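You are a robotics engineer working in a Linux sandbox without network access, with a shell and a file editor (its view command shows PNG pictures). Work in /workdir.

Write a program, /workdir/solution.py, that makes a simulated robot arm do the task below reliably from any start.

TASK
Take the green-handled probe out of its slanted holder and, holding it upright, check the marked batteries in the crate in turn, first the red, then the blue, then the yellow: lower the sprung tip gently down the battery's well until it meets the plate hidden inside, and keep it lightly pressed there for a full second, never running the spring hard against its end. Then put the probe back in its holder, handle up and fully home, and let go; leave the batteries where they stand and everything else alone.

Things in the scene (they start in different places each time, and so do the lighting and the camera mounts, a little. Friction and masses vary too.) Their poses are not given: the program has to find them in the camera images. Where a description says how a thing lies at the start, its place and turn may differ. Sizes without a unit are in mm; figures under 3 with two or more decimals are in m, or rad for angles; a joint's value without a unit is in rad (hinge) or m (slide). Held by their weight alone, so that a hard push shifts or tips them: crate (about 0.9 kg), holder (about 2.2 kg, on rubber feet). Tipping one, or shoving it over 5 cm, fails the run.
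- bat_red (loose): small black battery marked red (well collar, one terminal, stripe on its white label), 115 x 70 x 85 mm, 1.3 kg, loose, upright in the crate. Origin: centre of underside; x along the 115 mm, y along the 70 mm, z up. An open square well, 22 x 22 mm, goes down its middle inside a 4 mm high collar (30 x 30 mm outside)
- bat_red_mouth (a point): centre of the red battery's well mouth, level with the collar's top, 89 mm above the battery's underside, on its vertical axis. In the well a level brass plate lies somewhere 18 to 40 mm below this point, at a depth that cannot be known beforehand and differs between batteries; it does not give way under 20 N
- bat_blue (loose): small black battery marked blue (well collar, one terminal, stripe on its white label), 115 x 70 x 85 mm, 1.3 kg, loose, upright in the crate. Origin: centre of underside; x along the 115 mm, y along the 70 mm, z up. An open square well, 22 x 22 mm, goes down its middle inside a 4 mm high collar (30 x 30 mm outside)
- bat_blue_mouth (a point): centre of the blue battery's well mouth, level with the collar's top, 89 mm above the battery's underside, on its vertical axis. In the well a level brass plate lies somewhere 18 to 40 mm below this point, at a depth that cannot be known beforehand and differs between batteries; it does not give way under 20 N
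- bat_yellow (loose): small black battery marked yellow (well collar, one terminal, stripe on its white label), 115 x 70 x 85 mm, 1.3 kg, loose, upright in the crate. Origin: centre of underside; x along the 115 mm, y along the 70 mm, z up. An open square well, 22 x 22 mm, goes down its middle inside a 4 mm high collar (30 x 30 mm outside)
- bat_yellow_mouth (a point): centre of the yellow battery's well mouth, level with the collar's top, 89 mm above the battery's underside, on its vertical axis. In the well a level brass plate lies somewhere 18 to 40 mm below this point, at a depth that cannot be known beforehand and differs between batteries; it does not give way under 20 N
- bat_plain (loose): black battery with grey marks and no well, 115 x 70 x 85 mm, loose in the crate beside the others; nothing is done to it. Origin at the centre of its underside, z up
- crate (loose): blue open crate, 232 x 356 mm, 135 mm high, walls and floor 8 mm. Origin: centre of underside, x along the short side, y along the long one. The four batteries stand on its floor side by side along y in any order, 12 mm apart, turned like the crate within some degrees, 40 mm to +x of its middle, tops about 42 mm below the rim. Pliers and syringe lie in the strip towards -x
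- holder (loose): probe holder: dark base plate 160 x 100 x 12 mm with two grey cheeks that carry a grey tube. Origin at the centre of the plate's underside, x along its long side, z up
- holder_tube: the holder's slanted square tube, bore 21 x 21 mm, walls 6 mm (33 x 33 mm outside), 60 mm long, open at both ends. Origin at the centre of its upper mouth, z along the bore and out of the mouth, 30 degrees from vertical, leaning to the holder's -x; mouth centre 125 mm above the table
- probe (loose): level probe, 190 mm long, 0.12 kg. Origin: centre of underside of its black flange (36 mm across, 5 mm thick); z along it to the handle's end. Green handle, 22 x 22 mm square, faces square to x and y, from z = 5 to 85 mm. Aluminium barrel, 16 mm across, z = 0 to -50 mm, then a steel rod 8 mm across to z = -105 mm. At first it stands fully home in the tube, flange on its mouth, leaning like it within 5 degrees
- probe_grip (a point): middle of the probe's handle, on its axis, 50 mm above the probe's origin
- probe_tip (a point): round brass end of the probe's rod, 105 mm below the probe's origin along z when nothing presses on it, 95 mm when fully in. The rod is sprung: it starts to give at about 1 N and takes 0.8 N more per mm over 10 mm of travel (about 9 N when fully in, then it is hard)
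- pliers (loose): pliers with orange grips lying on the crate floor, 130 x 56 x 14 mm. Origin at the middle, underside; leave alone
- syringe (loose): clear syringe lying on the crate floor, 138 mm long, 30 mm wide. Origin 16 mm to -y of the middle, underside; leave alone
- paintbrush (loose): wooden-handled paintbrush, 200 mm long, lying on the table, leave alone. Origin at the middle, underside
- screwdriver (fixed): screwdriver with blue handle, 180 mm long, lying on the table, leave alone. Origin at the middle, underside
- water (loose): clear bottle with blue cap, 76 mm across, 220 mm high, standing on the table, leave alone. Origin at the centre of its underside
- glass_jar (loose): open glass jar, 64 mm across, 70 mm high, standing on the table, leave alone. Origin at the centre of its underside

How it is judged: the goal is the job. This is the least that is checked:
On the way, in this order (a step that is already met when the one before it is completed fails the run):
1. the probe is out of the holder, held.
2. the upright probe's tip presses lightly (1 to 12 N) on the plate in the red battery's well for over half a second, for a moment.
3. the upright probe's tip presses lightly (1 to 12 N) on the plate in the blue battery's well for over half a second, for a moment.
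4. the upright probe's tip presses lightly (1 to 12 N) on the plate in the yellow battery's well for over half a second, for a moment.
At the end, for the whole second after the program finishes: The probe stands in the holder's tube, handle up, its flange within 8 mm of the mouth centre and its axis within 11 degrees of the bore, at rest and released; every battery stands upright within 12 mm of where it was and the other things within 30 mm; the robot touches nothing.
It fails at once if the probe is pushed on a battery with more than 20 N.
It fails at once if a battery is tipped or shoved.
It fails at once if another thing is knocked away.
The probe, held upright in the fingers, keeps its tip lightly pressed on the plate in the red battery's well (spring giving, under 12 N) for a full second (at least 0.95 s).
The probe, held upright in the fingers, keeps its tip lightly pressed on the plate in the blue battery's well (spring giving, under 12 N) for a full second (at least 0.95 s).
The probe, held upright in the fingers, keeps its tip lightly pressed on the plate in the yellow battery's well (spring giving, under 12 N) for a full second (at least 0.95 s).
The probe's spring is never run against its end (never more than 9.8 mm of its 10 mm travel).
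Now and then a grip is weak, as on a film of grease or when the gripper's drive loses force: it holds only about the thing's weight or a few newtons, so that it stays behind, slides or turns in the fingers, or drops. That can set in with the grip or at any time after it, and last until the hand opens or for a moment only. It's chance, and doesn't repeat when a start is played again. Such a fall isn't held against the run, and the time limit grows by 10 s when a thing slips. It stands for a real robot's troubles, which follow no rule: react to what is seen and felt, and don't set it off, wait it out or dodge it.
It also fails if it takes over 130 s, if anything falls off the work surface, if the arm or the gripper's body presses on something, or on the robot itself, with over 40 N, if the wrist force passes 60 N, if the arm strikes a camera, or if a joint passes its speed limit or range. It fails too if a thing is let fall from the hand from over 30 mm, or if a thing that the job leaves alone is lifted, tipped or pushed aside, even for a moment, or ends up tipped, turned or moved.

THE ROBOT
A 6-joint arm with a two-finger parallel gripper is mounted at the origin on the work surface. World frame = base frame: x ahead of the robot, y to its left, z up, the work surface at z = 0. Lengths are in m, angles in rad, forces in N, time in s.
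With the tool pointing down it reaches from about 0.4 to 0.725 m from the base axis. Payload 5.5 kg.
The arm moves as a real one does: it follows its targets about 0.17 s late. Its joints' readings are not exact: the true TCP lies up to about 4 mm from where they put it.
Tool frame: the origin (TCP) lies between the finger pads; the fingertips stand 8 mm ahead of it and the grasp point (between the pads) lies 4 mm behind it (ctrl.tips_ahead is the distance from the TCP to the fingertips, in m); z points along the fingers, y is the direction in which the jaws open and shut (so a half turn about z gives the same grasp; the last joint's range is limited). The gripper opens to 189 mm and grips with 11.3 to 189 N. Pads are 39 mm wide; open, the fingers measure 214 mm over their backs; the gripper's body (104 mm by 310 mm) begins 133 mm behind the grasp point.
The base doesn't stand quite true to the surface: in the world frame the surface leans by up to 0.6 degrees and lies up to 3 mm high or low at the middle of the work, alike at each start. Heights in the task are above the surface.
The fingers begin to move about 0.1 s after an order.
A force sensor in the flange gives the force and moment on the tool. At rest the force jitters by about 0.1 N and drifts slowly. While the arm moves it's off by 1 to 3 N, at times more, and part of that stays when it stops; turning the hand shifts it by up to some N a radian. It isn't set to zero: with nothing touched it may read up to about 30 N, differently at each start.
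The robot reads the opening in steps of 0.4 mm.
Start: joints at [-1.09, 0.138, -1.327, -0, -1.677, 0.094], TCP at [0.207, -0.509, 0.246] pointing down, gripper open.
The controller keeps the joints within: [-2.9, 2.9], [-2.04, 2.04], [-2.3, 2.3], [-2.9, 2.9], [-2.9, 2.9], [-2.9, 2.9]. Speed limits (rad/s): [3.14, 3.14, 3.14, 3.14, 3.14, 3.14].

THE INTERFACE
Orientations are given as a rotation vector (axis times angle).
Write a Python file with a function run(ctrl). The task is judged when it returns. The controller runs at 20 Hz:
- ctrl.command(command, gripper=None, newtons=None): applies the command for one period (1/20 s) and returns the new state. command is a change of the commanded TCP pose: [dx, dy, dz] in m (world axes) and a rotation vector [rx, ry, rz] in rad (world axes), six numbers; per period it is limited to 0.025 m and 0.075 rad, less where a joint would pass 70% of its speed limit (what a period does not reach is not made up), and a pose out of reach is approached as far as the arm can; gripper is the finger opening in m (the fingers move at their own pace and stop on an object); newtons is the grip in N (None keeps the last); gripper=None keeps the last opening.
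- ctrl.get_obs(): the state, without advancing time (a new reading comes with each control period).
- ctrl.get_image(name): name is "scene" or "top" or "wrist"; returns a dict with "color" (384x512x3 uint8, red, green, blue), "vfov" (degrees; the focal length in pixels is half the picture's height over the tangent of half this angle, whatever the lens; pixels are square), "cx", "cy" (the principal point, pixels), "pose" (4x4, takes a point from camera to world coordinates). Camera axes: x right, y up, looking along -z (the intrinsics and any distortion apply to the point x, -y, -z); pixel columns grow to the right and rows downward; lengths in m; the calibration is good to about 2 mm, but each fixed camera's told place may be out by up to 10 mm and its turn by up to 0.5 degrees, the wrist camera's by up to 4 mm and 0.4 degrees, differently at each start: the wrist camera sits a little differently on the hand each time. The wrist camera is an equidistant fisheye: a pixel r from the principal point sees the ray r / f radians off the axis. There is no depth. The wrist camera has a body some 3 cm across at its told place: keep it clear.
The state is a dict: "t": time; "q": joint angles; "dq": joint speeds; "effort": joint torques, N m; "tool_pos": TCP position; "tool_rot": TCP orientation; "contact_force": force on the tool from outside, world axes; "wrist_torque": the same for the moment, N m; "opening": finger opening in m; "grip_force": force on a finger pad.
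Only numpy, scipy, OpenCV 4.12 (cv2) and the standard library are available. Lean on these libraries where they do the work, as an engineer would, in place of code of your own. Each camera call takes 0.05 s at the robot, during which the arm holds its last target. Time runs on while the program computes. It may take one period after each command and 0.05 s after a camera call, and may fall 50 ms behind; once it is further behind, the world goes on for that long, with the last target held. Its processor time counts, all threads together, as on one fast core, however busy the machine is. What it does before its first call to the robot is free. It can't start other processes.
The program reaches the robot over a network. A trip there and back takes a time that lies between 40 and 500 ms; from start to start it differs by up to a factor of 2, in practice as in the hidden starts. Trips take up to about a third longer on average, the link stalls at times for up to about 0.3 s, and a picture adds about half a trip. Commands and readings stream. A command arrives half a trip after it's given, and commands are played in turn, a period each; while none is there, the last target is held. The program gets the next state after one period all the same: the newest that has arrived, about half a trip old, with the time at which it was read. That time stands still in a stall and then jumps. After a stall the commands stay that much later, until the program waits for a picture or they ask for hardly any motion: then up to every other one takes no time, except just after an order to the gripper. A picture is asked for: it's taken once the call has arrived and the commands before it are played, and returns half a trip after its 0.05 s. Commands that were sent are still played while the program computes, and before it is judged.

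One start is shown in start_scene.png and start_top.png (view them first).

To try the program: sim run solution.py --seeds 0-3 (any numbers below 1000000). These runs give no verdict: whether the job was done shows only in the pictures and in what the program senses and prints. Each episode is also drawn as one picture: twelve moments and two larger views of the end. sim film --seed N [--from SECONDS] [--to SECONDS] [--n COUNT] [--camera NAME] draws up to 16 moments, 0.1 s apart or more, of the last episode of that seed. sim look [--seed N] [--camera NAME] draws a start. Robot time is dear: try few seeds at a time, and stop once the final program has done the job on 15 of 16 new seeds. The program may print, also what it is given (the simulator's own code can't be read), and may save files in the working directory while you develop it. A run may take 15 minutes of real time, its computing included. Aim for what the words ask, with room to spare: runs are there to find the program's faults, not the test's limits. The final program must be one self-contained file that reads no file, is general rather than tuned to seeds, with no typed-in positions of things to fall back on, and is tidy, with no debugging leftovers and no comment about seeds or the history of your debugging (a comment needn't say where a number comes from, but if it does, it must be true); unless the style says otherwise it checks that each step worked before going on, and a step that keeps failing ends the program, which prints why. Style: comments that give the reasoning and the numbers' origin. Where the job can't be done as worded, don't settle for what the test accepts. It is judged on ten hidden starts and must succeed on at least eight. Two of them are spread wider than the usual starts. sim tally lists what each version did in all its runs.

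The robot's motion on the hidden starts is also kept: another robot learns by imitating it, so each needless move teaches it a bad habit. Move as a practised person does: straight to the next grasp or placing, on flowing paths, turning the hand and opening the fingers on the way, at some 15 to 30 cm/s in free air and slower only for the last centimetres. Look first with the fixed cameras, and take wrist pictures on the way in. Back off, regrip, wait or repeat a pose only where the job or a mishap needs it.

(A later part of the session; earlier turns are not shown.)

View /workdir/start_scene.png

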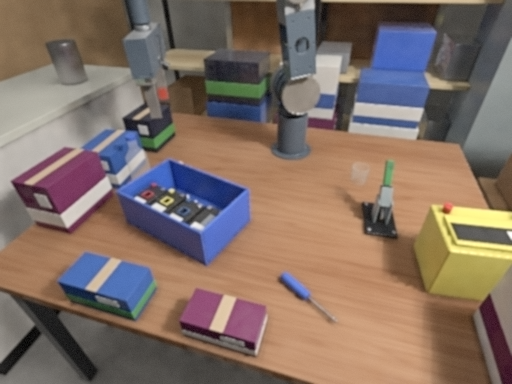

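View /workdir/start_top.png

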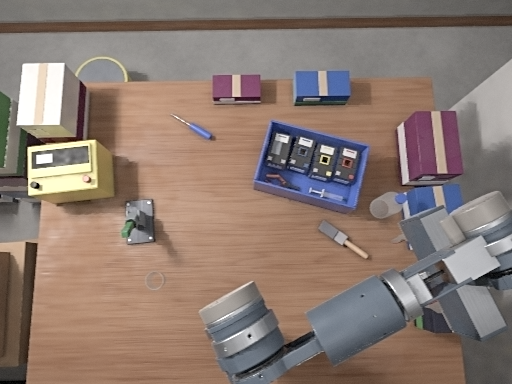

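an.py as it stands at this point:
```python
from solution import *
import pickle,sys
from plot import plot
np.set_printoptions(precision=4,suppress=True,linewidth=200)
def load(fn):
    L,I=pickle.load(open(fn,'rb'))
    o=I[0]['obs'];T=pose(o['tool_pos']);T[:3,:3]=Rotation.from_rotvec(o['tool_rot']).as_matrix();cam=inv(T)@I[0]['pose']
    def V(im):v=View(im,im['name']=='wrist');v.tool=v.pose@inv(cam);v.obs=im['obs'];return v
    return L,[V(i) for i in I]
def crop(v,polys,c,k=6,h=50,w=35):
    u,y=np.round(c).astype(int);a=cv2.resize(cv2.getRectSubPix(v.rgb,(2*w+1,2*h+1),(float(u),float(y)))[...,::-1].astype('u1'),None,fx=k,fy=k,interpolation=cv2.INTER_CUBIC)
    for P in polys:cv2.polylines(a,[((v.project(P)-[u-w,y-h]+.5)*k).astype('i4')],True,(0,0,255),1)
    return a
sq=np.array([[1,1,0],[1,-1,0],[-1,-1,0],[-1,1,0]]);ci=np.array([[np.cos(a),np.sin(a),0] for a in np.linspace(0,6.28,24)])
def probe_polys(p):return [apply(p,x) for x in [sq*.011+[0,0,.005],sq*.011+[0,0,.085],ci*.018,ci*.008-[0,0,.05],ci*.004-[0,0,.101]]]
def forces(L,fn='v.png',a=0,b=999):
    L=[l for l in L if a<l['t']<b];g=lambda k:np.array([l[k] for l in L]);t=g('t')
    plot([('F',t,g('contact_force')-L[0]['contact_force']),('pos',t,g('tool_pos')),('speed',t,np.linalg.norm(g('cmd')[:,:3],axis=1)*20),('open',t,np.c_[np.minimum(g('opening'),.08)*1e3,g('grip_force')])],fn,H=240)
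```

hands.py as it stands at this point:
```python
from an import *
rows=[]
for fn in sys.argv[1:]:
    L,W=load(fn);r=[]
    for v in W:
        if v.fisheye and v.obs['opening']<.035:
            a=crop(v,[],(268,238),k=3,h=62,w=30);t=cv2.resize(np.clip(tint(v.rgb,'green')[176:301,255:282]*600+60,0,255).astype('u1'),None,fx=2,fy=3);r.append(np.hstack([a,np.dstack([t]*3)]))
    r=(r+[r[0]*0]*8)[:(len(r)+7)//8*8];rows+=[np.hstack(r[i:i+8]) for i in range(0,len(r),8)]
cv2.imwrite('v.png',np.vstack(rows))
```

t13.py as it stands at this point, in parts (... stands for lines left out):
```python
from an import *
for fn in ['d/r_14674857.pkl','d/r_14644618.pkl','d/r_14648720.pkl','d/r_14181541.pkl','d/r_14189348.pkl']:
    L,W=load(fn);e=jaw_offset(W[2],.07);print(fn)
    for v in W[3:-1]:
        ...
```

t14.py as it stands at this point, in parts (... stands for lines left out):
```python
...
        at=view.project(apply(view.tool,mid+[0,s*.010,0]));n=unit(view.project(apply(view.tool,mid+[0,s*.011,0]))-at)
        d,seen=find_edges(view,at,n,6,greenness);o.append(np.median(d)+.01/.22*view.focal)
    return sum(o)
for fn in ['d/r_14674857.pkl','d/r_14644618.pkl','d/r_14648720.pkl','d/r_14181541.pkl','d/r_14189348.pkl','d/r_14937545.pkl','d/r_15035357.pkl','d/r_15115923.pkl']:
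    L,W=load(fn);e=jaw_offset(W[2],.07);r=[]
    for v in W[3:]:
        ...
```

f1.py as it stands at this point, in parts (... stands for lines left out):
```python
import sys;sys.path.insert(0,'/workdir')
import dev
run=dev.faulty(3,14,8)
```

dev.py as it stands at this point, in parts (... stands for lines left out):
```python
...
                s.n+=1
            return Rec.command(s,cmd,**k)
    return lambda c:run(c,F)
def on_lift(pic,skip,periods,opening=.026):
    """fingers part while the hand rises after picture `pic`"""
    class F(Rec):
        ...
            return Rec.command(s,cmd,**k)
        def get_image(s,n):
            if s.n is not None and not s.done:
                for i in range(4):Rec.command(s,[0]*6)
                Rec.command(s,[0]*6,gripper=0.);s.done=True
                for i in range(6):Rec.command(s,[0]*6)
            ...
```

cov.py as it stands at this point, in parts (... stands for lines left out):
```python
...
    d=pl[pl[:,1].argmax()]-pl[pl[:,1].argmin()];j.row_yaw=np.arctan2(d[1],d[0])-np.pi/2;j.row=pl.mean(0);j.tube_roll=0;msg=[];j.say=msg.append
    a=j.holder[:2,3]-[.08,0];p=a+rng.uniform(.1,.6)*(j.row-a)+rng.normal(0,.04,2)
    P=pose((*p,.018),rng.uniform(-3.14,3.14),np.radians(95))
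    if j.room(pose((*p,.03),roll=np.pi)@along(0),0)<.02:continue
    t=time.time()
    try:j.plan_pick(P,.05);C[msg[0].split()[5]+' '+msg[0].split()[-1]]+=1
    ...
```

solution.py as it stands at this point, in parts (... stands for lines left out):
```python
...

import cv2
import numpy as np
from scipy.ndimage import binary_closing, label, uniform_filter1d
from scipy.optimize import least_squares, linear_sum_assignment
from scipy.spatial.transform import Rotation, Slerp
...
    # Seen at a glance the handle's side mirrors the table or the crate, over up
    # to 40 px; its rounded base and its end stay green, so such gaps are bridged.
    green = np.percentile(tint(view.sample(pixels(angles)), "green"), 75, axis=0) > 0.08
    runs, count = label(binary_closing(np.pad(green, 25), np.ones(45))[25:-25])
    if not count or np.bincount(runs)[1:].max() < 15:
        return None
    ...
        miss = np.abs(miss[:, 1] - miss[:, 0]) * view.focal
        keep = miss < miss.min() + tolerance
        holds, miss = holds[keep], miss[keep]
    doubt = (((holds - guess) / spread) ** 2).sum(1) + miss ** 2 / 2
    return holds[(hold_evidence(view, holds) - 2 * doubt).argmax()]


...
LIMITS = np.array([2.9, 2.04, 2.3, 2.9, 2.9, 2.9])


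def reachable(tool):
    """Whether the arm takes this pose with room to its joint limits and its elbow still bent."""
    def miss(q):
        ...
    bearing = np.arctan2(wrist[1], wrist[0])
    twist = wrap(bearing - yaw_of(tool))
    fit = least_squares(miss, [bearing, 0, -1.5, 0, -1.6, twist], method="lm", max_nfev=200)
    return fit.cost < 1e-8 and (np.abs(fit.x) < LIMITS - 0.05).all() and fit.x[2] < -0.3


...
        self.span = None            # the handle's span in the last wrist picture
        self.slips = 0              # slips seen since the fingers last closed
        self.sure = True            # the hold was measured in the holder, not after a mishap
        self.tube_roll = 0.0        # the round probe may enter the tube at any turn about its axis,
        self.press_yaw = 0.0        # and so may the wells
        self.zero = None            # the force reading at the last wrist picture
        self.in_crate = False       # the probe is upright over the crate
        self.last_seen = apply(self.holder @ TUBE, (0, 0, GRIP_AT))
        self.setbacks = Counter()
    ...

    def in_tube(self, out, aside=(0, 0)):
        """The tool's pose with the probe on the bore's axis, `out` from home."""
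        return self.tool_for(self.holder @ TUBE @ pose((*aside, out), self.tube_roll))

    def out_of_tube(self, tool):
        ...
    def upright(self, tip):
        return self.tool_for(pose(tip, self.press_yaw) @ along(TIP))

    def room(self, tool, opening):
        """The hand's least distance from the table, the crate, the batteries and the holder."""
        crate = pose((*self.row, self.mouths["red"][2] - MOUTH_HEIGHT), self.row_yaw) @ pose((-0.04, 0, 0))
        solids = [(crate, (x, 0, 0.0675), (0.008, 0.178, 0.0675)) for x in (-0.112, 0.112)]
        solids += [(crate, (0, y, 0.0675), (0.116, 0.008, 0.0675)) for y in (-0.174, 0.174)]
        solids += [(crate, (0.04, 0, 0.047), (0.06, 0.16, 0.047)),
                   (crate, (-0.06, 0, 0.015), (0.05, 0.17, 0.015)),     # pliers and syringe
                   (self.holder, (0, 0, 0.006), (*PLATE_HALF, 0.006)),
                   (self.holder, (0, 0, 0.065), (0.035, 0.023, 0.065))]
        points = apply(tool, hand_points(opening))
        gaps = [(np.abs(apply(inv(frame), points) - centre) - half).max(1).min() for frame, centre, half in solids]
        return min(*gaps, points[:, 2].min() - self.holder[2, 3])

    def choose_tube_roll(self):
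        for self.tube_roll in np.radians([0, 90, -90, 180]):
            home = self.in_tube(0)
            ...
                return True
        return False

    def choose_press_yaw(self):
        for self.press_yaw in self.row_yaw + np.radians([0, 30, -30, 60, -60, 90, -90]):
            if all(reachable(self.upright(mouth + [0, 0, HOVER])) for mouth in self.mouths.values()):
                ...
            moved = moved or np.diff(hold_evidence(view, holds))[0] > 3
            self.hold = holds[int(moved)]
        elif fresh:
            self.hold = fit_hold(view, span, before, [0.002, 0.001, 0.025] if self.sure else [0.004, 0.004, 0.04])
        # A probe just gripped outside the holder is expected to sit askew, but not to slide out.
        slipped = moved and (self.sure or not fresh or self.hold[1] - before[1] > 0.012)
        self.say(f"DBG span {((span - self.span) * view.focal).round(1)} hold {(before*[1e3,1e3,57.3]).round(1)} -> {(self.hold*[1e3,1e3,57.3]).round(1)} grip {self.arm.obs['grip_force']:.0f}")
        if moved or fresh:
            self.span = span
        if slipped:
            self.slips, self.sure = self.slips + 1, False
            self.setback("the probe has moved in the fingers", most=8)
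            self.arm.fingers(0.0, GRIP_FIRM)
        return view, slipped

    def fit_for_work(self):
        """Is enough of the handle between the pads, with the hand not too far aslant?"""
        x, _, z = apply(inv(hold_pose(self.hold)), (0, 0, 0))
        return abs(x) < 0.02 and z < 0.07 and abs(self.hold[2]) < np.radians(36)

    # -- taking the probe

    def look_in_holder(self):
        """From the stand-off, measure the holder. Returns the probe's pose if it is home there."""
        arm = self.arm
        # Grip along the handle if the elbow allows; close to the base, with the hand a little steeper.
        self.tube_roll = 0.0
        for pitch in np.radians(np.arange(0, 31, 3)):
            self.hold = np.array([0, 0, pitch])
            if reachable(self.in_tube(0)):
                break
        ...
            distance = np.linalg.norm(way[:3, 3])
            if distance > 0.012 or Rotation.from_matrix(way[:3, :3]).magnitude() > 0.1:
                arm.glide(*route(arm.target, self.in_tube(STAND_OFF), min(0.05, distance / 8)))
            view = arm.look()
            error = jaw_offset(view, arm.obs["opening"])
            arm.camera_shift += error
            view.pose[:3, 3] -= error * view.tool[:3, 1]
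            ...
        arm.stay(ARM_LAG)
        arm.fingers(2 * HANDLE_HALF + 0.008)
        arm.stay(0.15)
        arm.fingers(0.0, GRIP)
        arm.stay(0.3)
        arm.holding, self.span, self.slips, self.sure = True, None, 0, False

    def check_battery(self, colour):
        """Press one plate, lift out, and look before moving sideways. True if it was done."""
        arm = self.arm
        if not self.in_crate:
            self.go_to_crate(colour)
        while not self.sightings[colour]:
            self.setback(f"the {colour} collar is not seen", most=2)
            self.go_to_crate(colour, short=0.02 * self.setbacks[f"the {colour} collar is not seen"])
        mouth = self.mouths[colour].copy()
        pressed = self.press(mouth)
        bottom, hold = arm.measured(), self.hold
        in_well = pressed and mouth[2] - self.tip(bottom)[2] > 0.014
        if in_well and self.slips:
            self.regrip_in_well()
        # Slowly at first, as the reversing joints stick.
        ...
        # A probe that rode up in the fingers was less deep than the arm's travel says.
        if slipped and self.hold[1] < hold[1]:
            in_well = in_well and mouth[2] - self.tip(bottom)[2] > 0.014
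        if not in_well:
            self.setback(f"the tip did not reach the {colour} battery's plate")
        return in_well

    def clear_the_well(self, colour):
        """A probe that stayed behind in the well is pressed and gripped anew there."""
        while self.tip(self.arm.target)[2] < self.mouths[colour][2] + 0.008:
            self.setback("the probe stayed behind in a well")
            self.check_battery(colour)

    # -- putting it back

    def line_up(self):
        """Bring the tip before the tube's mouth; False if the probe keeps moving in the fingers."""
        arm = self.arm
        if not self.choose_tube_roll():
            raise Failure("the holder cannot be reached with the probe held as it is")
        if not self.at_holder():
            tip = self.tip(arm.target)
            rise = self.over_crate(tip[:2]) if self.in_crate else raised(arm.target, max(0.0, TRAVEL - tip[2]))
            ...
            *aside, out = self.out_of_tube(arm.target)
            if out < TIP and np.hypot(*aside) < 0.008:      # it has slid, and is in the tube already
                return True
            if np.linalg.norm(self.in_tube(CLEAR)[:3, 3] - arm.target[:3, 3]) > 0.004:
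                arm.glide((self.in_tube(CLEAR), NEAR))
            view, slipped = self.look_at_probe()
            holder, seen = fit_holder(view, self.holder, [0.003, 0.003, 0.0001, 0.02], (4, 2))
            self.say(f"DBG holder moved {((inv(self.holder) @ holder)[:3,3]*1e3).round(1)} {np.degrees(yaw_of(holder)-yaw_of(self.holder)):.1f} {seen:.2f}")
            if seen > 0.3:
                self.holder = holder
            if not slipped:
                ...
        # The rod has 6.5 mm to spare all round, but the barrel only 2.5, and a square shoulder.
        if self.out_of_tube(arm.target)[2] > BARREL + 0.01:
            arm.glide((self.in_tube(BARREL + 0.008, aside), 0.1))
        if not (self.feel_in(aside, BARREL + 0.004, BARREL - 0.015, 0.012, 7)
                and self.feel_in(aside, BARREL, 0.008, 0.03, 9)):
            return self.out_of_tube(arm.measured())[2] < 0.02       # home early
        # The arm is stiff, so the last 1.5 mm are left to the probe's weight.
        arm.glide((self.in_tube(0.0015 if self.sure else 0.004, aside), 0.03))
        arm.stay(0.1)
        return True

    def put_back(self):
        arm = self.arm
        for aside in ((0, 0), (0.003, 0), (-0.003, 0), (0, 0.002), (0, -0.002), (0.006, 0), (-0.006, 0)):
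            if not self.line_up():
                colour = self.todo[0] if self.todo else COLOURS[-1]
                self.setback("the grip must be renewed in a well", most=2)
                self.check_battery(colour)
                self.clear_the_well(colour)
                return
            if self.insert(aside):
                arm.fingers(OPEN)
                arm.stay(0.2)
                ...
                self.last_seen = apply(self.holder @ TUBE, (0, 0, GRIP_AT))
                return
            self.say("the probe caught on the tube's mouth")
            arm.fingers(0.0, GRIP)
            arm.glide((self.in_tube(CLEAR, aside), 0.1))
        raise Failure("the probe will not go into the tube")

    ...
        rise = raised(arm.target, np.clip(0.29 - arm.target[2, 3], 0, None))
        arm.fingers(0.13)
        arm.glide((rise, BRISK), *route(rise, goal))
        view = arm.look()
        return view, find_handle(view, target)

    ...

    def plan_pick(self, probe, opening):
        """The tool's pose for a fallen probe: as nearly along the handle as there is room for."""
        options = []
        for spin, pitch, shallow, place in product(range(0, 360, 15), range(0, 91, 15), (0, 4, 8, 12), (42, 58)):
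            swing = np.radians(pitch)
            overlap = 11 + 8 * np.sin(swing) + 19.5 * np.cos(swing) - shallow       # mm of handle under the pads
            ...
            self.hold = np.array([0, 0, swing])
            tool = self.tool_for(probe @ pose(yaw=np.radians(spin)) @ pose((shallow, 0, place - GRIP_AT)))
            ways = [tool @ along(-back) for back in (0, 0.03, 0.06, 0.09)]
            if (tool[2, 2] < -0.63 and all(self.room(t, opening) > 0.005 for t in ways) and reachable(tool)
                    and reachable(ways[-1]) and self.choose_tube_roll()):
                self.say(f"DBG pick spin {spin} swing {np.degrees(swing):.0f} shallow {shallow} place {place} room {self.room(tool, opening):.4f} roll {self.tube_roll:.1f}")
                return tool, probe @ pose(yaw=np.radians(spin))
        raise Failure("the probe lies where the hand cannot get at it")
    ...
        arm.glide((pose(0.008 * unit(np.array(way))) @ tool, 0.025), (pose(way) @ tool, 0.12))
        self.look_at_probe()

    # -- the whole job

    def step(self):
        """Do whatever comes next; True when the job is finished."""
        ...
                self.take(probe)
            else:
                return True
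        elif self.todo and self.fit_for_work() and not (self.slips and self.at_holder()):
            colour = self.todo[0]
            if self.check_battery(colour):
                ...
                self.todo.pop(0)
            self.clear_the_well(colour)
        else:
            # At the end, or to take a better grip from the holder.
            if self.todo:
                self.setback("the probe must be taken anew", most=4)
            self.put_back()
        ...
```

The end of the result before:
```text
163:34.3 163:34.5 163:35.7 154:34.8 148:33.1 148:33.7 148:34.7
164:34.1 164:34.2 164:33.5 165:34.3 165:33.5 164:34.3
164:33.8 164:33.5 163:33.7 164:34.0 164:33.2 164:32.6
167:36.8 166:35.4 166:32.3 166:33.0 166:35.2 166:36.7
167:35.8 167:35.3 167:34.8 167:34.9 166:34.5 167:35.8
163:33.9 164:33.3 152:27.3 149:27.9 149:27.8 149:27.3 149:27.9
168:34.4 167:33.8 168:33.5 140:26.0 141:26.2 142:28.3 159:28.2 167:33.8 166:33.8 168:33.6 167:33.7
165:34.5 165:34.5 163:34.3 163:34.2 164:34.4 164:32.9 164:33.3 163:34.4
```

```bash
cd /workdir; python3 - <<'E'
s=open('solution.py').read()
def rep(a,b):
    global s
    assert s.count(a)==1,a
    s=s.replace(a,b)
rep("    doubt = (((holds - guess) / spread) ** 2).sum(1) + miss ** 2 / 2\n",'''    # Seen nearly end-on, sliding and turning look much alike; a plain slide is the likelier.
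    plain = np.minimum(spread, [0.002, np.inf, 0.025])
    doubt = np.minimum((((holds - guess) / spread) ** 2).sum(1) + 3, (((holds - guess) / plain) ** 2).sum(1))
    doubt += miss ** 2 / 2
''')
rep("binary_closing(np.pad(green, 25), np.ones(45))","binary_closing(binary_opening(np.pad(green, 25), np.ones(3)), np.ones(45))")
rep("import binary_closing,","import binary_closing, binary_opening,")
rep('''            view = arm.look()
            error = jaw_offset''','''            elif arm.obs["opening"] < OPEN - 0.005:
                arm.stay(0.5)       # the fingers hide the holder until they are open
            view = arm.look()
            error = jaw_offset''')
rep('''        if slipped:
            self.slips, self.sure = self.slips + 1, False
            self.setback("the probe has moved in the fingers", most=8)
''','''        if slipped or self.arm.obs["grip_force"] < GRIP / 2:
            self.slips, self.sure = self.slips + 1, self.sure and not slipped
            self.setback("the probe has moved in the fingers" if slipped else "the grip has lost force", most=8)
''')
rep('''        if not (self.feel_in(aside, BARREL + 0.004, BARREL - 0.015, 0.012, 7)
                and self.feel_in(aside, BARREL, 0.008, 0.03, 9)):
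            return self.out_of_tube(arm.measured())[2] < 0.02       # home early
        # The arm is stiff, so the last 1.5 mm are left to the probe's weight.
        arm.glide((self.in_tube(0.0015 if self.sure else 0.004, aside), 0.03))
        arm.stay(0.1)
        return True
''','''        free = self.feel_in(aside, BARREL + 0.004, BARREL - 0.015, 0.012, 7)
        if self.sure and free and self.feel_in(aside, BARREL, 0.008, 0.03, 9):
            # The arm is stiff, so the last 1.5 mm are left to the probe's weight.
            arm.glide((self.in_tube(0.0015, aside), 0.03))
            arm.stay(0.1)
            return True
        if free and not self.sure:
            # After a mishap the hold may be 2 cm out along the handle: go on until the flange is felt.
            self.feel_in(aside, BARREL, -0.025, 0.012, 7)
        return self.out_of_tube(arm.measured())[2] < 0.022          # else it is the barrel's shoulder, at 50 mm
''')
open('solution.py','w').write(s)
E
cat > t15.py <<'E'
from an import *
for fn,ids in [('d/r_14674857.pkl',[6,7]),('d/r_14937545.pkl',[5,6]),('d/r_15035357.pkl',[6,7,8,10,14]),('d/r_15115923.pkl',[5,6])]:
    L,W=load(fn);e=jaw_offset(W[2],.07);print(fn)
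    for i in ids:
        v=W[i];v.pose[:3,3]-=e*v.tool[:3,1];sp=see_handle_span(v);h=fit_hold(v,sp,np.array([0,.0004,.04 if '357' in fn else -.007]),[.006,.03,.25]);print(round(v.obs['t'],1),(sp*v.focal).round(1),(h*[1e3,1e3,57.3]).round(1))
E
python3 t15.py
sed -i 's/def on_lift(pic,skip,periods,opening=.026):/def on_lift(pic,skip,periods,opening=.026,wait=4,push=0):/; s/for i in range(4):Rec.command(s,\[0\]\*6)/for i in range(wait):Rec.command(s,[0,0,(.003 if i<10 else -.003 if i>=wait-10 else 0)*push,0,0,0])/' dev.py
cat >> dev.py <<'E'
def topple(pic):
    """let go in the well, nudge the handle over with a finger, rise and close on nothing"""
    class F(Rec):
        done=False
        def command(s,cmd,**k):
            if len(s.I)==pic+1 and not s.done and cmd[2]>2e-4:
                s.done=True;print('FAULT');c=lambda d,n,**k:[Rec.command(s,list(d)+[0,0,0],**k) for i in range(n)]
                c([0,0,.0005],8);c([0,0,0],4,gripper=.04);c([.001,.0015,0],10);c([0,0,.005],16);c([0,0,0],30);c([0,0,0],14,gripper=0.)
                s.back=[-.01,-.015,-.084]
                r=Rec.command(s,cmd,**k);s.job_fix();return r
            return Rec.command(s,cmd,**k)
        def job_fix(s):
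            import gc
            for o in gc.get_objects():
                if isinstance(o,solution.Arm):
                    f=sys._getframe(2);f.f_locals['target'][:3,3]-=s.back
    return lambda c:run(c,F)
E
mk(){ printf "import sys;sys.path.insert(0,'/workdir')\nimport dev\nrun=dev.$2\n" > $1.py; }; mk f5 'topple(5)'; sim run f5.py --seeds 9 | grep -v wells;  sim run f1.py --seeds 19 | grep -v wells
```

```text
d/r_14674857.pkl
27.9 [ 94.2 153.7] [ 0.7 13.  -1.1]
38.2 [ 91.4 148. ] [ 0.8 22.  -0.7]
d/r_14937545.pkl
19.4 [ 93.  152.3] [-1.2 21.  -0.1]
28.1 [ 91.6 149.4] [ 0.1 22.  -0.7]
d/r_15035357.pkl
25.8 [ 84.2 140.3] [ 0.6 42.   3. ]
31.4 [ 84.8 141.3] [ 0.9 39.   2.3]
34.2 [ 85.  142.2] [ 0.8 38.   2.6]
48.2 [ 93.2 159. ] [-6.1 29.   6.8]
69.8 [ 98.1 167.5] [-0.3  0.   2.3]
d/r_15115923.pkl
14.1 [105.4 165. ] [-10.   15.   -1.8]
15.8 [105.5 164.9] [-3.9  0.  -4.5]
seed 9: ran (110.19 s, 1.11 s of it while the program computed)
  peaks (forces smoothed over 0.04 s; joint_speed as a share of its limit): {'wrist_N': 53.61, 'joint_speed': 0.53}
  printed:
      5.3 s  DBG cam 2.3 holder [0.5537 0.3308 0.0021] 16.7 seen 0.96 0.98 probe [-3.5 -0.4 -0. ] [0.1 1.1 0. ]
      9.8 s  DBG span [1.2 3.1] hold [ 0.3  0.3 -1.1] -> [-1.2  0.3 -0.2] grip 40
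     12.1 s  DBG span [ 3.2 -2.8] hold [-1.2  0.3 -0.2] -> [-6.4 10.  -3. ] grip 40
     12.1 s  the probe has moved in the fingers
     22.5 s  tip held at 5.2 N, 50 mm down DBG dz 0.0 lat [ 0.0001 -0.0001] delay 0.70
     25.4 s  DBG span [-2.3 -4.7] hold [-6.4 10.  -3. ] -> [-5. 13. -4.] grip 40
     25.4 s  red battery checked
     34.2 s  tip held at 5.0 N, 38 mm down DBG dz 0.0 lat [ 0.0001 -0.0002] delay 0.69
    FAULT
     38.5 s  the probe is not in the fingers
     38.5 s  the probe is not in the holder
    DBG [np.float64(0.93), np.float64(0.68), np.float64(0.98), np.float64(0.81)]
     45.1 s  DBG located [ 0.6409 -0.1292  0.1467] axis [ 0.807 -0.143  0.572] x [ 0.51 -0.33 -0.8 ] share 0.98
     45.1 s  DBG pick spin 180 swing 60 shallow 0.0 place 0.042 room 0.0187 roll 1.6
     54.1 s  DBG span [ 1.2 -0.8] hold [ 8.   5.4 60. ] -> [ 7.1  7.4 60.3] grip 40
     54.1 s  the probe must be taken anew
     57.5 s  DBG span [-0.2 -0.1] hold [ 7.1  7.4 60.3] -> [ 7.1  7.4 60.3] grip 40
     57.5 s  DBG holder moved [-1.8  5.4  0. ] 0.5 0.30
     63.1 s  the probe caught on the tube's mouth
     65.0 s  DBG span [6.6 6.6] hold [ 7.1  7.4 60.3] -> [ 2.1  6.  61.4] grip 40
     65.0 s  the probe has moved in the fingers
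     65.0 s  DBG holder moved [0.  0.6 0. ] 0.5 0.34
     66.3 s  DBG span [-0.2  0. ] hold [ 2.1  6.  61.4] -> [ 2.1  6.  61.4] grip 100
     66.3 s  DBG holder moved [-0.2  0.4  0. ] 0.2 0.32
     71.9 s  the probe caught on the tube's mouth
     73.9 s  DBG span [5.6 4.9] hold [ 2.1  6.  61.4] -> [-2.5  6.  60. ] grip 40
     73.9 s  the probe has moved in the fingers
     73.9 s  DBG holder moved [2.2 1.8 0. ] -0.1 0.32
     75.0 s  DBG span [-0.1  0. ] hold [-2.5  6.  60. ] -> [-2.5  6.  60. ] grip 100
     75.0 s  DBG holder moved [0.1 0.4 0. ] 0.0 0.36
     78.0 s  the probe caught on the tube's mouth
     79.3 s  DBG span [-0.1 -0.1] hold [-2.5  6.  60. ] -> [-2.5  6.  60. ] grip 40
     79.3 s  DBG holder moved [ 0.7 -1.9  0. ] -1.0 0.36
     82.3 s  the probe caught on the tube's mouth
     83.6 s  DBG span [-0. -0.] hold [-2.5  6.  60. ] -> [-2.5  6.  60. ] grip 40
     83.6 s  DBG holder moved [ 0.2 -0.2  0. ] -0.2 0.36
     89.2 s  the probe caught on the tube's mouth
     91.1 s  DBG span [6.9 6.2] hold [-2.5  6.  60. ] -> [-8.1  6.  62.8] grip 40
     91.1 s  the probe has moved in the fingers
     91.1 s  DBG holder moved [-0.2  1.   0. ] 0.6 0.36
     92.3 s  DBG span [-0.  0.] hold [-8.1  6.  62.8] -> [-8.1  6.  62.8] grip 100
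     92.3 s  DBG holder moved [0.1 0.7 0. ] 0.1 0.36
     97.9 s  the probe caught on the tube's mouth
    100.3 s  DBG span [3.6 6. ] hold [-8.1  6.  62.8] -> [-10.1   1.   60. ] grip 40
    100.3 s  the probe has moved in the fingers
    100.3 s  DBG holder moved [4.5 1.6 0. ] 0.4 0.34
    101.5 s  DBG span [0.2 0.4] hold [-10.1   1.   60. ] -> [-10.1   1.   60. ] grip 100
    101.5 s  DBG holder moved [ 0.9 -1.9  0. ] -1.3 0.38
    107.2 s  the probe caught on the tube's mouth
    Stopped: the probe will not go into the tube
    log d/r_15336519.pkl
seed 9 drawn, picture: /workdir/pics/film_15_9.png
1 run
seed 19: ran (20.27 s, 0.79 s of it while the program computed)
  peaks (forces smoothed over 0.04 s; joint_speed as a share of its limit): {'wrist_N': 8.08, 'joint_speed': 0.36}
  printed:
      6.3 s  DBG cam -1.8 holder [ 5.123e-01  4.000e-01 -4.000e-04] 1.3 seen 0.96 1.00 probe [-2.9 -0.5  0. ] [ 0.   1.  -0.1]
     11.2 s  DBG span [0.6 2.1] hold [-0.3  0.4 -1.1] -> [-1.2  0.4 -0.2] grip 40
    FAULT at 11.9083
     13.7 s  the probe is not in the fingers
     13.7 s  the probe is not in the holder
    DBG [np.float64(0.7), np.float64(0.53), np.float64(0.54), np.float64(0.56)]
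     18.4 s  DBG located [0.3059 0.1889 0.0067] axis [-0.989  0.146 -0.018] x [ 0.02 -0.01 -1.  ] share 0.70
    Stopped: the probe lies where the hand cannot get at it
    log d/r_15371230.pkl
seed 19 drawn, picture: /workdir/pics/film_16_19.png
1 run
```

```bash
cd /workdir; python3 hands.py d/r_15336519.pkl; python3 -c "
from an import *
L,W=load('d/r_15336519.pkl');a=cv2.imread('v.png')[:375];print([(i,round(v.obs['t'],1)) for i,v in enumerate(W)])
A=[W[i].rgb[...,::-1].astype('u1') for i in(6,7,8,9,10,11)]
b=np.vstack([np.hstack(A[:3]),np.hstack(A[3:])]);cv2.imwrite('v.png',np.vstack([a[:,:1536],b]));forces(L,'v2.png',45,80)"
```

View /workdir/v.png

View /workdir/v2.png

View /workdir/pics/film_15_9.png

```text
[(0, 0.4), (1, 0.9), (2, 5.3), (3, 9.8), (4, 12.1), (5, 25.4), (6, 40.3), (7, 42.4), (8, 45.1), (9, 54.1), (10, 57.5), (11, 65.0), (12, 66.3), (13, 73.9), (14, 75.0), (15, 79.3), (16, 83.6), (17, 91.1), (18, 92.3), (19, 100.3), (20, 101.5)]
```

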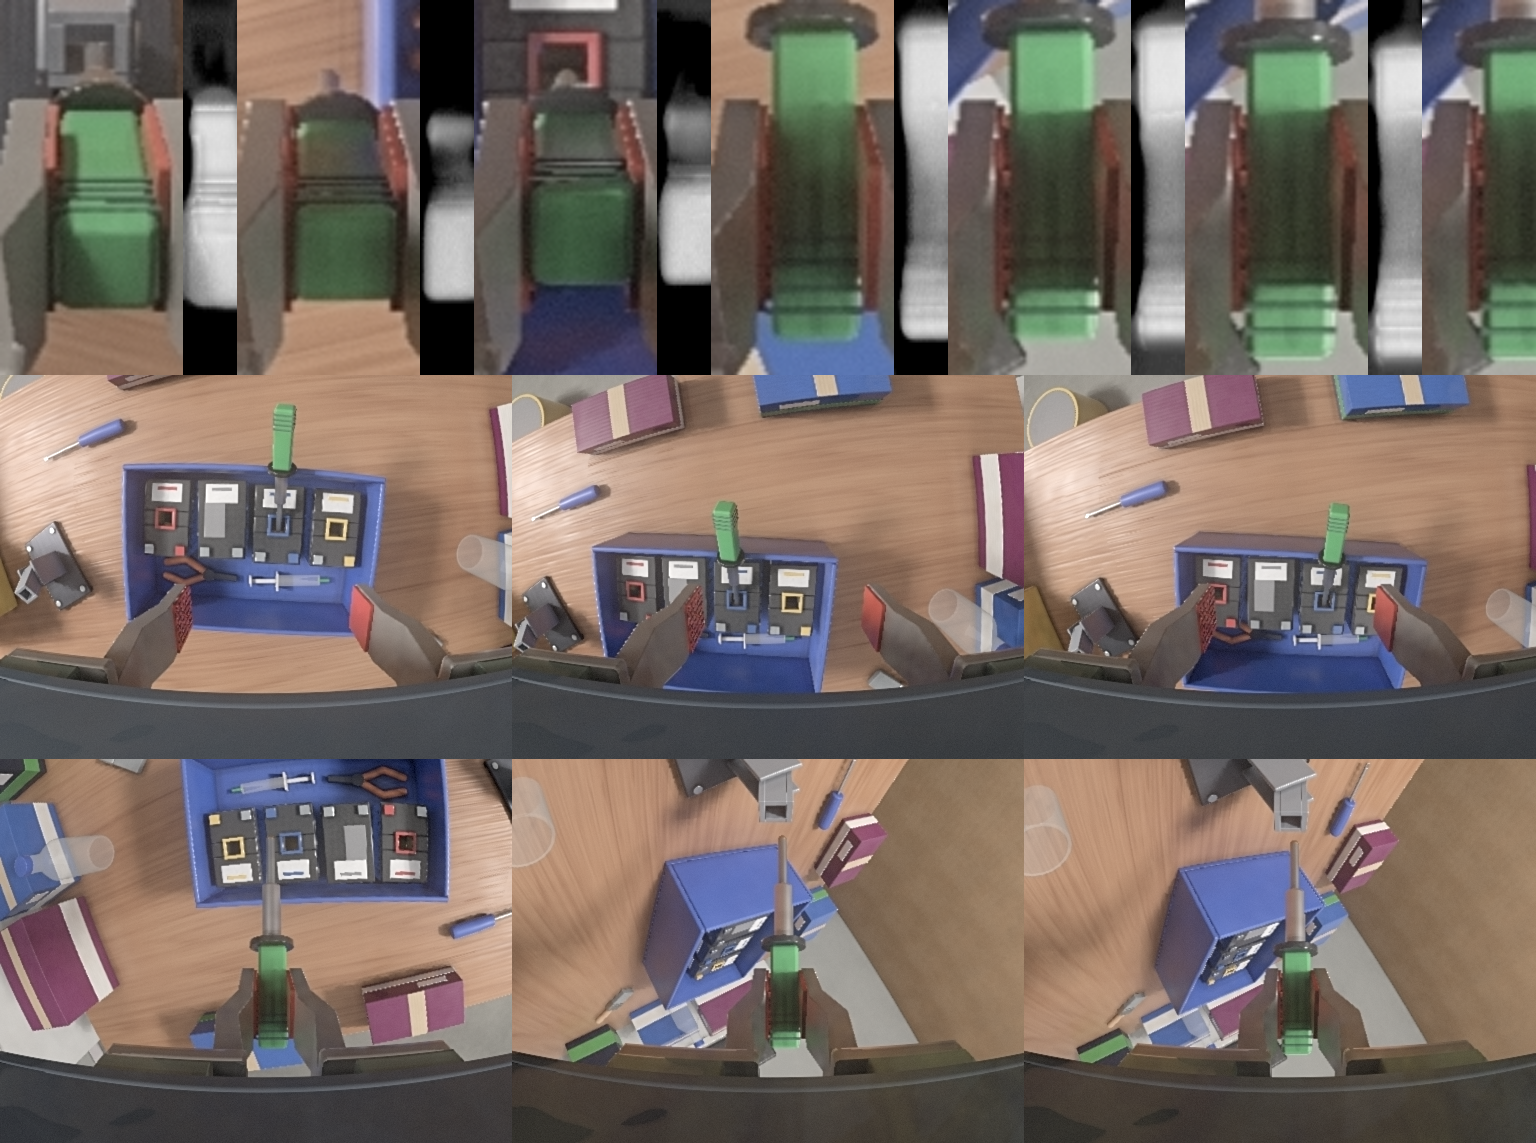

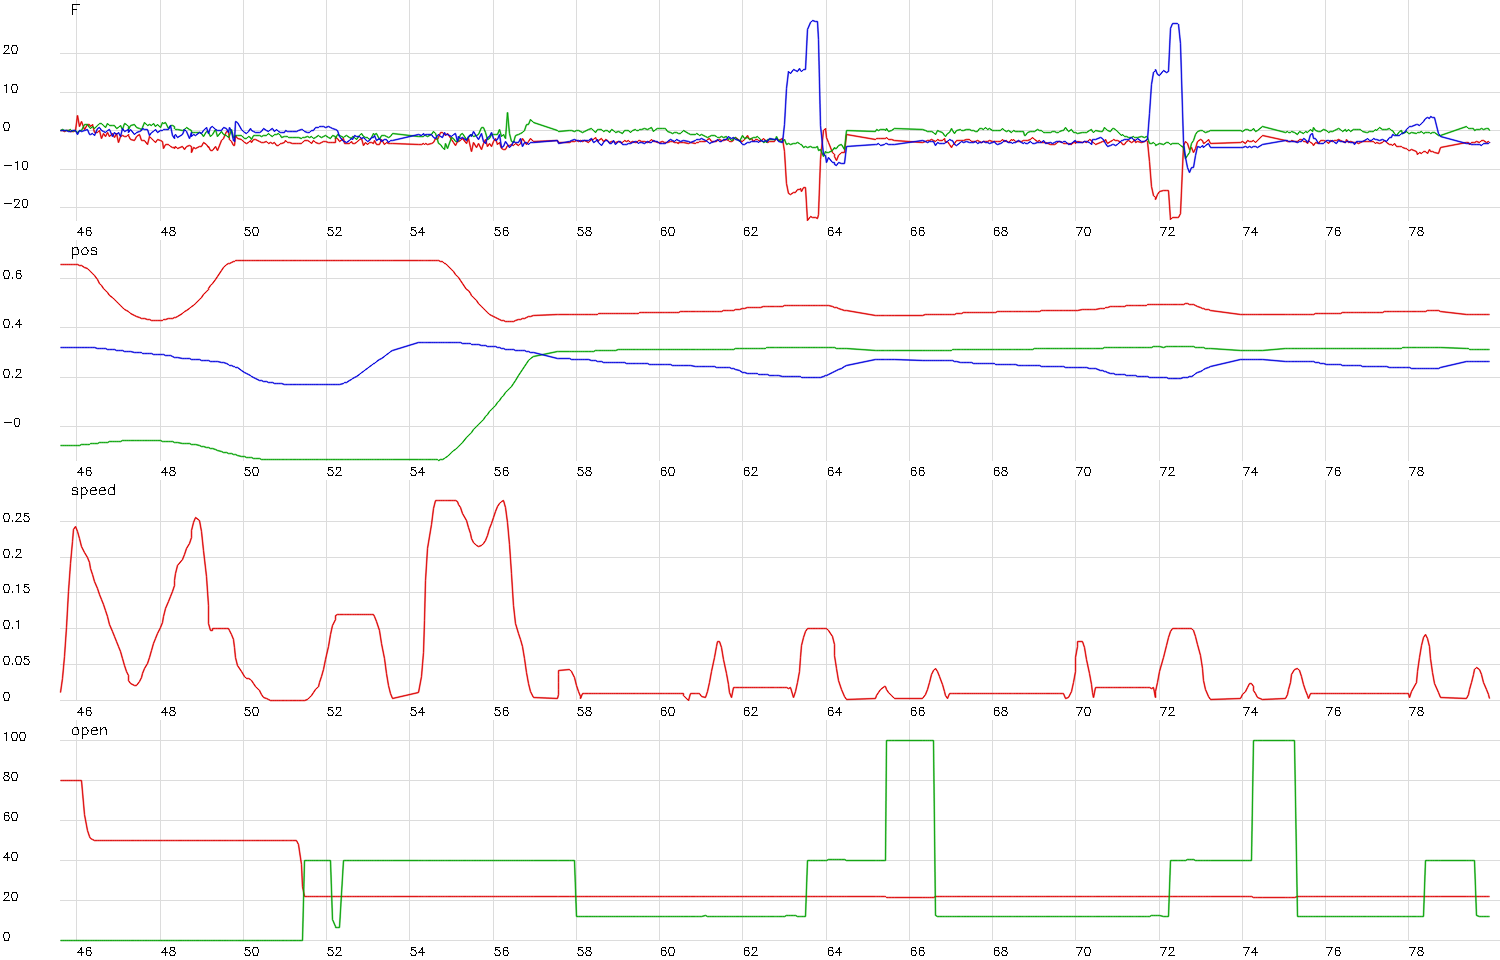

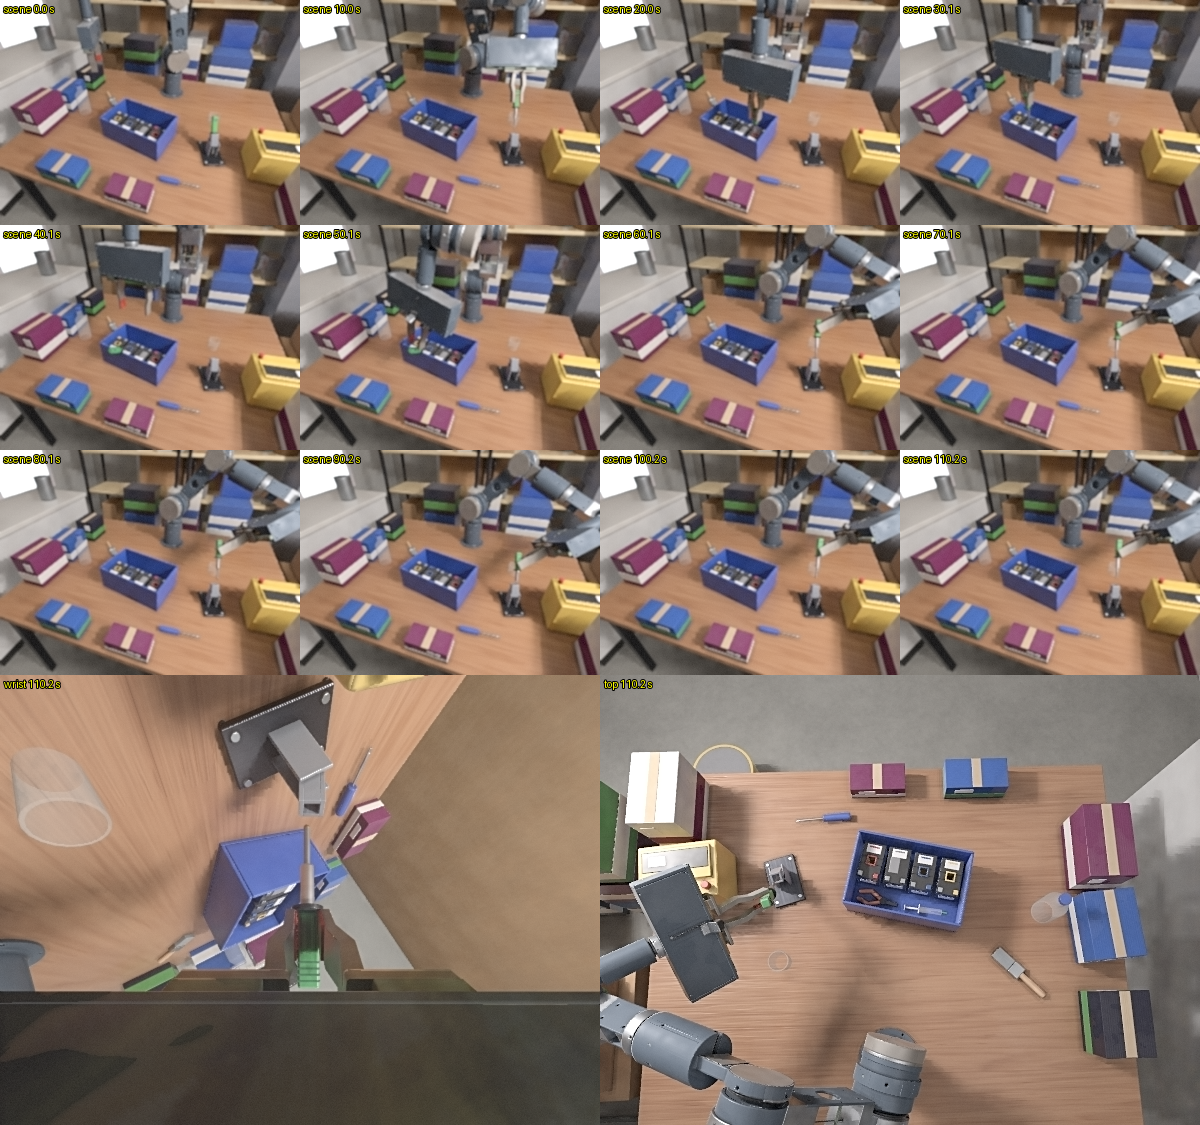

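```bash
cd /workdir; cat > dips.py <<'E'
import pickle,glob,os,numpy as np
for fn in sorted(glob.glob('d/r_*'),key=os.path.getmtime):
    L,I=pickle.load(open(fn,'rb'));N=None;ev=[];t0=0
    for l in L:
        if l['k'].get('newtons'):N=l['k']['newtons']
        if l['k'].get('gripper') is not None:t0=l['t']
        if N and .02<l['opening']<.0235 and l['t']>t0+.95 and l['grip_force']<.8*N:ev.append((round(l['t'],1),round(l['grip_force'],1)))
    print(fn,ev[:1],ev[-1:],len(ev))
E
python3 dips.py
python3 - <<'E'
s=open('solution.py').read()
def rep(a,b):
    global s
    assert s.count(a)==1,a
    s=s.replace(a,b)
def between(a,b,new):
    global s
    i=s.index(a);j=s.index(b,i) if b else len(s);s=s[:i]+new+s[j:]
between("    def choose_tube_roll","    def choose_press_yaw","")
rep("pose((*aside, out), self.tube_roll)","pose((*aside, out))")
between("        self.tube_roll = 0.0        # the round","        self.zero = None","""        self.grip_pitch = 0.0       # the hold's pitch when gripping in the holder
        self.press_yaw = 0.0        # the hand's heading at the wells
""")
rep('''        self.tube_roll = 0.0
        for pitch in np.radians(np.arange(0, 31, 3)):
            self.hold = np.array([0, 0, pitch])
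''','''        for self.grip_pitch in np.radians(np.arange(0, 31, 3)):
            self.hold = np.array([0, 0, self.grip_pitch])
''')
rep('''        crate = pose((*self.row, self.mouths["red"][2] - MOUTH_HEIGHT), self.row_yaw) @ pose((-0.04, 0, 0))
''','''        crate = self.crate()
''')
rep('''    def room(self, tool, opening):
        """The hand's least distance from the table, the crate, the batteries and the holder."""''','''    def crate(self):
        return pose((*self.row, self.mouths["red"][2] - MOUTH_HEIGHT), self.row_yaw) @ pose((-0.04, 0, 0))

    def room(self, points):
        """The points' least distance from the table, the crate, the batteries and the holder."""''')
rep("        points = apply(tool, hand_points(opening))\n","")
between("    def fit_for_work","    # -- taking the probe",'''    def well_gripped(self):
        """Is enough of the handle between the pads?"""
        x, _, z = apply(inv(hold_pose(self.hold)), (0, 0, 0))
        return abs(x) < 0.02 and z < 0.07

    def askew(self):
        """Has a mishap left the probe at an angle to the hand at which it could not be put back?"""
        return not self.sure and not (abs(self.hold[2] - self.grip_pitch) < np.radians(22)
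                                      and reachable(self.in_tube(0), margin=0.01))

''')
rep("def reachable(tool):","def reachable(tool, margin=0.05):")
rep("LIMITS - 0.05","LIMITS - margin")
rep('''        if not self.choose_tube_roll():
            raise Failure("the holder cannot be reached with the probe held as it is")
''','')
rep('''            if np.linalg.norm(self.in_tube(CLEAR)[:3, 3]''','''            if self.askew():
                break
            if np.linalg.norm(self.in_tube(CLEAR)[:3, 3]''')
rep("if seen > 0.3:","if seen > 0.4:")
rep('''                colour = self.todo[0] if self.todo else COLOURS[-1]
                self.setback("the grip must be renewed in a well", most=2)
                self.check_battery(colour)
                self.clear_the_well(colour)
                return
''','''                if self.slips > 1:
                    self.setback("the grip must be renewed in a well", most=2)
                    self.check_battery(self.todo[0] if self.todo else COLOURS[-1])
                return
''')
rep('''            arm.fingers(0.0, GRIP)
            arm.glide((self.in_tube(CLEAR, aside), 0.1))
''','''            self.sure = False
            arm.glide((self.in_tube(CLEAR, aside), NEAR))
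            arm.fingers(0.0, GRIP)
''')
rep("free = self.feel_in(aside, BARREL + 0.004, BARREL - 0.015, 0.012, 7)","free = self.feel_in(aside, BARREL + 0.004, BARREL - 0.015, 0.012 if self.sure else 0.007, 7)")
rep("self.feel_in(aside, BARREL, -0.025, 0.012, 7)","self.feel_in(aside, BARREL, -0.025, 0.01, 7)")
rep('''    def check_battery(self, colour):
        """Press one plate, lift out, and look before moving sideways. True if it was done."""
        arm = self.arm
        if not self.in_crate:
            self.go_to_crate(colour)
        while not self.sightings[colour]:
            self.setback(f"the {colour} collar is not seen", most=2)
            self.go_to_crate(colour, short=0.02 * self.setbacks[f"the {colour} collar is not seen"])
        mouth =''','''    def visit_well(self, colour):
        """Press one plate, lift out, and look before moving sideways."""
        arm = self.arm
        mouth =''')
rep('''        if not in_well:
            self.setback(f"the tip did not reach the {colour} battery's plate")
        return in_well
''','''        if not in_well:
            self.setback(f"the tip did not reach the {colour} battery's plate")
        elif self.todo[:1] == [colour]:
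            self.say(f"{self.todo.pop(0)} battery checked")
''')
between("    def clear_the_well","    # -- putting it back",'''    def check_battery(self, colour):
        if not self.in_crate:
            self.go_to_crate(colour)
        while not self.sightings[colour]:
            self.setback(f"the {colour} collar is not seen", most=2)
            self.go_to_crate(colour, short=0.0)
        self.visit_well(colour)
        # A probe that stayed behind as the hand rose is set down and gripped anew in the same well.
        while self.tip(self.arm.target)[2] < self.mouths[colour][2] + 0.008:
            self.setback("the probe stayed behind in a well")
            self.visit_well(colour)

''')
rep("range(0, 91, 15), (0, 4, 8, 12)","range(0, 106, 15), (0, 4, 8, 12)")
rep('''            if (tool[2, 2] < -0.63 and all(self.room(t, opening) > 0.005 for t in ways) and reachable(tool)
                    and reachable(ways[-1]) and self.choose_tube_roll()):''','''            # Within 45 degrees of straight down the wrist stays above the things that are not mapped.
            if (tool[2, 2] < -0.7 and all(self.room(apply(t, hand)) > 0.005 for t in ways)
                    and reachable(tool, margin=0.02) and reachable(ways[-1], margin=0.02)):''')
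rep("        options = []\n","        options, hand = [], hand_points(opening)\n")
rep("room {self.room(tool, opening):.4f} roll {self.tube_roll:.1f}","room {self.room(apply(tool, hand)):.4f}")
rep('''    # -- the whole job
''','''    def straighten(self):
        """Swivel the probe back in line with the hand by leading its rod against
        the outside of the crate. Softly gripped it turns at a few N, far less
        than the loaded crate's friction."""
        arm, start = self.arm, hold_pose(self.hold)
        swing = self.hold[2] - self.grip_pitch - np.radians(4)
        pivot = apply(start, (0, 0, apply(inv(start), (0, 0, 0))[2]))      # the handle's axis, at the pads
        holds = [hold_of(pose(pivot, pitch=-share * swing) @ pose(-pivot) @ start) for share in np.linspace(0, 1, 7)]
        slants = np.linspace(1, -1, 7) * abs(swing) / 2                     # the tip's lead towards the wall
        turned = pose(yaw=0 if swing > 0 else np.pi)
        hand = hand_points(2 * HANDLE_HALF)
        # Places on the walls that face the base and the holder; x points into the crate.
        for wall in (pose((-0.116, 0.1, 0.135)), pose((0, 0.178, 0.135), -np.pi / 2), pose((-0.116, -0.05, 0.135))):
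            wall = self.crate() @ wall @ pose((-ROD_RADIUS, 0, 0))
            # First the tip rides up the wall, so that friction helps the turn; then the rod rolls over the rim.
            tools = [wall @ (along(-0.025 - 0.04 * slant) @ pose(pitch=-slant) @ along(TIP) if slant > 0
                             else pose(pitch=-slant) @ along(TIP - 0.025)) @ turned @ inv(hold_pose(hold))
                     for slant, hold in zip(slants, holds)]
            before = pose(-0.035 * wall[:3, 0]) @ tools[0]
            shaft = apply(before @ start, np.outer(np.linspace(-TIP, HANDLE_END, 12), (0, 0, 1)))
            if (self.room(shaft) > 0.015 and all(self.room(apply(t, hand)) > 0.01 for t in (before, *tools))
                    and all(reachable(t) for t in (raised(before, 0.1), tools[0], raised(tools[-1], 0.05)))):
                break
        else:
            raise Failure("the probe is askew in the fingers and there is no place to straighten it")
        rise = raised(arm.target, max(0.0, TRAVEL - self.tip(arm.target)[2]))
        arm.glide((rise, BRISK), *route(rise, raised(before, 0.1), 0.03), (before, BRISK))
        arm.fingers(0.0, GRIP_SOFT)
        arm.glide(*[(tool, NEAR) for tool in tools], (raised(tools[-1], 0.05), 0.1))
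        arm.fingers(0.0, GRIP)
        arm.stay(0.3)
        self.hold, self.span, self.in_crate = holds[-1], None, False
        self.look_at_probe()

    # -- the whole job
''')
between("        elif self.todo and self.fit_for_work()","        else:\n            # At the end",'''        elif self.askew():
            self.setback("the probe is askew in the fingers")
            self.straighten()
        elif self.todo and self.well_gripped() and not (self.slips and self.at_holder()):
            self.check_battery(self.todo[0])
''')
rep("[0.002, 0.001, 0.025] if self.sure else [0.004, 0.004, 0.04]","[0.002, 0.001, 0.025] if self.sure else [0.004, 0.004, 0.06]")
open('solution.py','w').write(s)
E
sed -i 's/if j.room(pose((\*p,.03),roll=np.pi)@along(0),0)<.02/if j.room(apply(P,np.outer(np.linspace(-.105,.085,8),(0,0,1))))<.008/; s/+. .+msg\[0\].split()\[-1\]//' cov.py
cat >> cov.py <<'E'
class A:
    def glide(s,*a):raise StopIteration
C=Counter()
for it in range(42):
  for d in(90,60,-30):
    h,pl=res[it];j=Job.__new__(Job);j.holder=pose((*h[2],0),h[1]);j.mouths={c:np.r_[p,.097] for c,p in zip(COLOURS,pl)}
    dd=pl[pl[:,1].argmax()]-pl[pl[:,1].argmin()];j.row_yaw=np.arctan2(dd[1],dd[0])-np.pi/2;j.row=pl.mean(0);j.grip_pitch=0;j.hold=np.array([.008,.004,np.radians(d)]);j.arm=A();j.arm.target=pose((.5,0,.3),roll=np.pi)
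    try:j.straighten()
    except StopIteration:C[d,'ok']+=1
    except Failure:C[d,'no']+=1
print(C)
E
OMP_NUM_THREADS=1 python3 cov.py
```

```text
d/r_14181541.pkl [] [] 0
d/r_14189348.pkl [] [] 0
d/r_14644618.pkl [] [] 0
d/r_14648720.pkl [] [] 0
d/r_14674857.pkl [] [] 0
d/r_14750958.pkl [] [] 0
d/r_14803604.pkl [(8.9, 17.1)] [(8.9, 9.9)] 2
d/r_14937545.pkl [] [] 0
d/r_15035357.pkl [(46.2, 9.3)] [(47.0, 9.3)] 15
d/r_15115923.pkl [] [] 0
d/r_15336519.pkl [(10.2, 11.9)] [(52.3, 6.2)] 7
d/r_15371230.pkl [] [] 0
[0.54 0.2 ] -2.0 [0.57 0.39] 0.2
[ 0.53 -0.  ] 104.0 [0.61 0.22] 0.1
[0.38 0.12] 159.0 [0.43 0.2 ] 0.1
[0.56 0.32] 153.0 [0.57 0.39] 0.1
[0.54 0.19] 5.0 [0.57 0.29] 0.1
[0.46 0.13] -18.0 [0.51 0.39] 0.2
[0.54 0.07] 139.0 [0.66 0.24] 0.2
[0.45 0.12] -169.0 [0.44 0.35] 0.2
[0.46 0.14] -165.0 [0.5  0.26] 0.2
[0.55 0.05] -172.0 [0.62 0.33] 0.2
[0.53 0.23] -173.0 [0.53 0.32] 0.2
[0.5  0.14] 124.0 [0.44 0.35] 0.1
[0.39 0.07] -162.0 [0.46 0.29] 0.1
Counter({'90': 17, 'fail': 13, '75': 10, '60': 6})
Counter({(60, 'ok'): 42, (-30, 'ok'): 42, (90, 'ok'): 41, (90, 'no'): 1})
```

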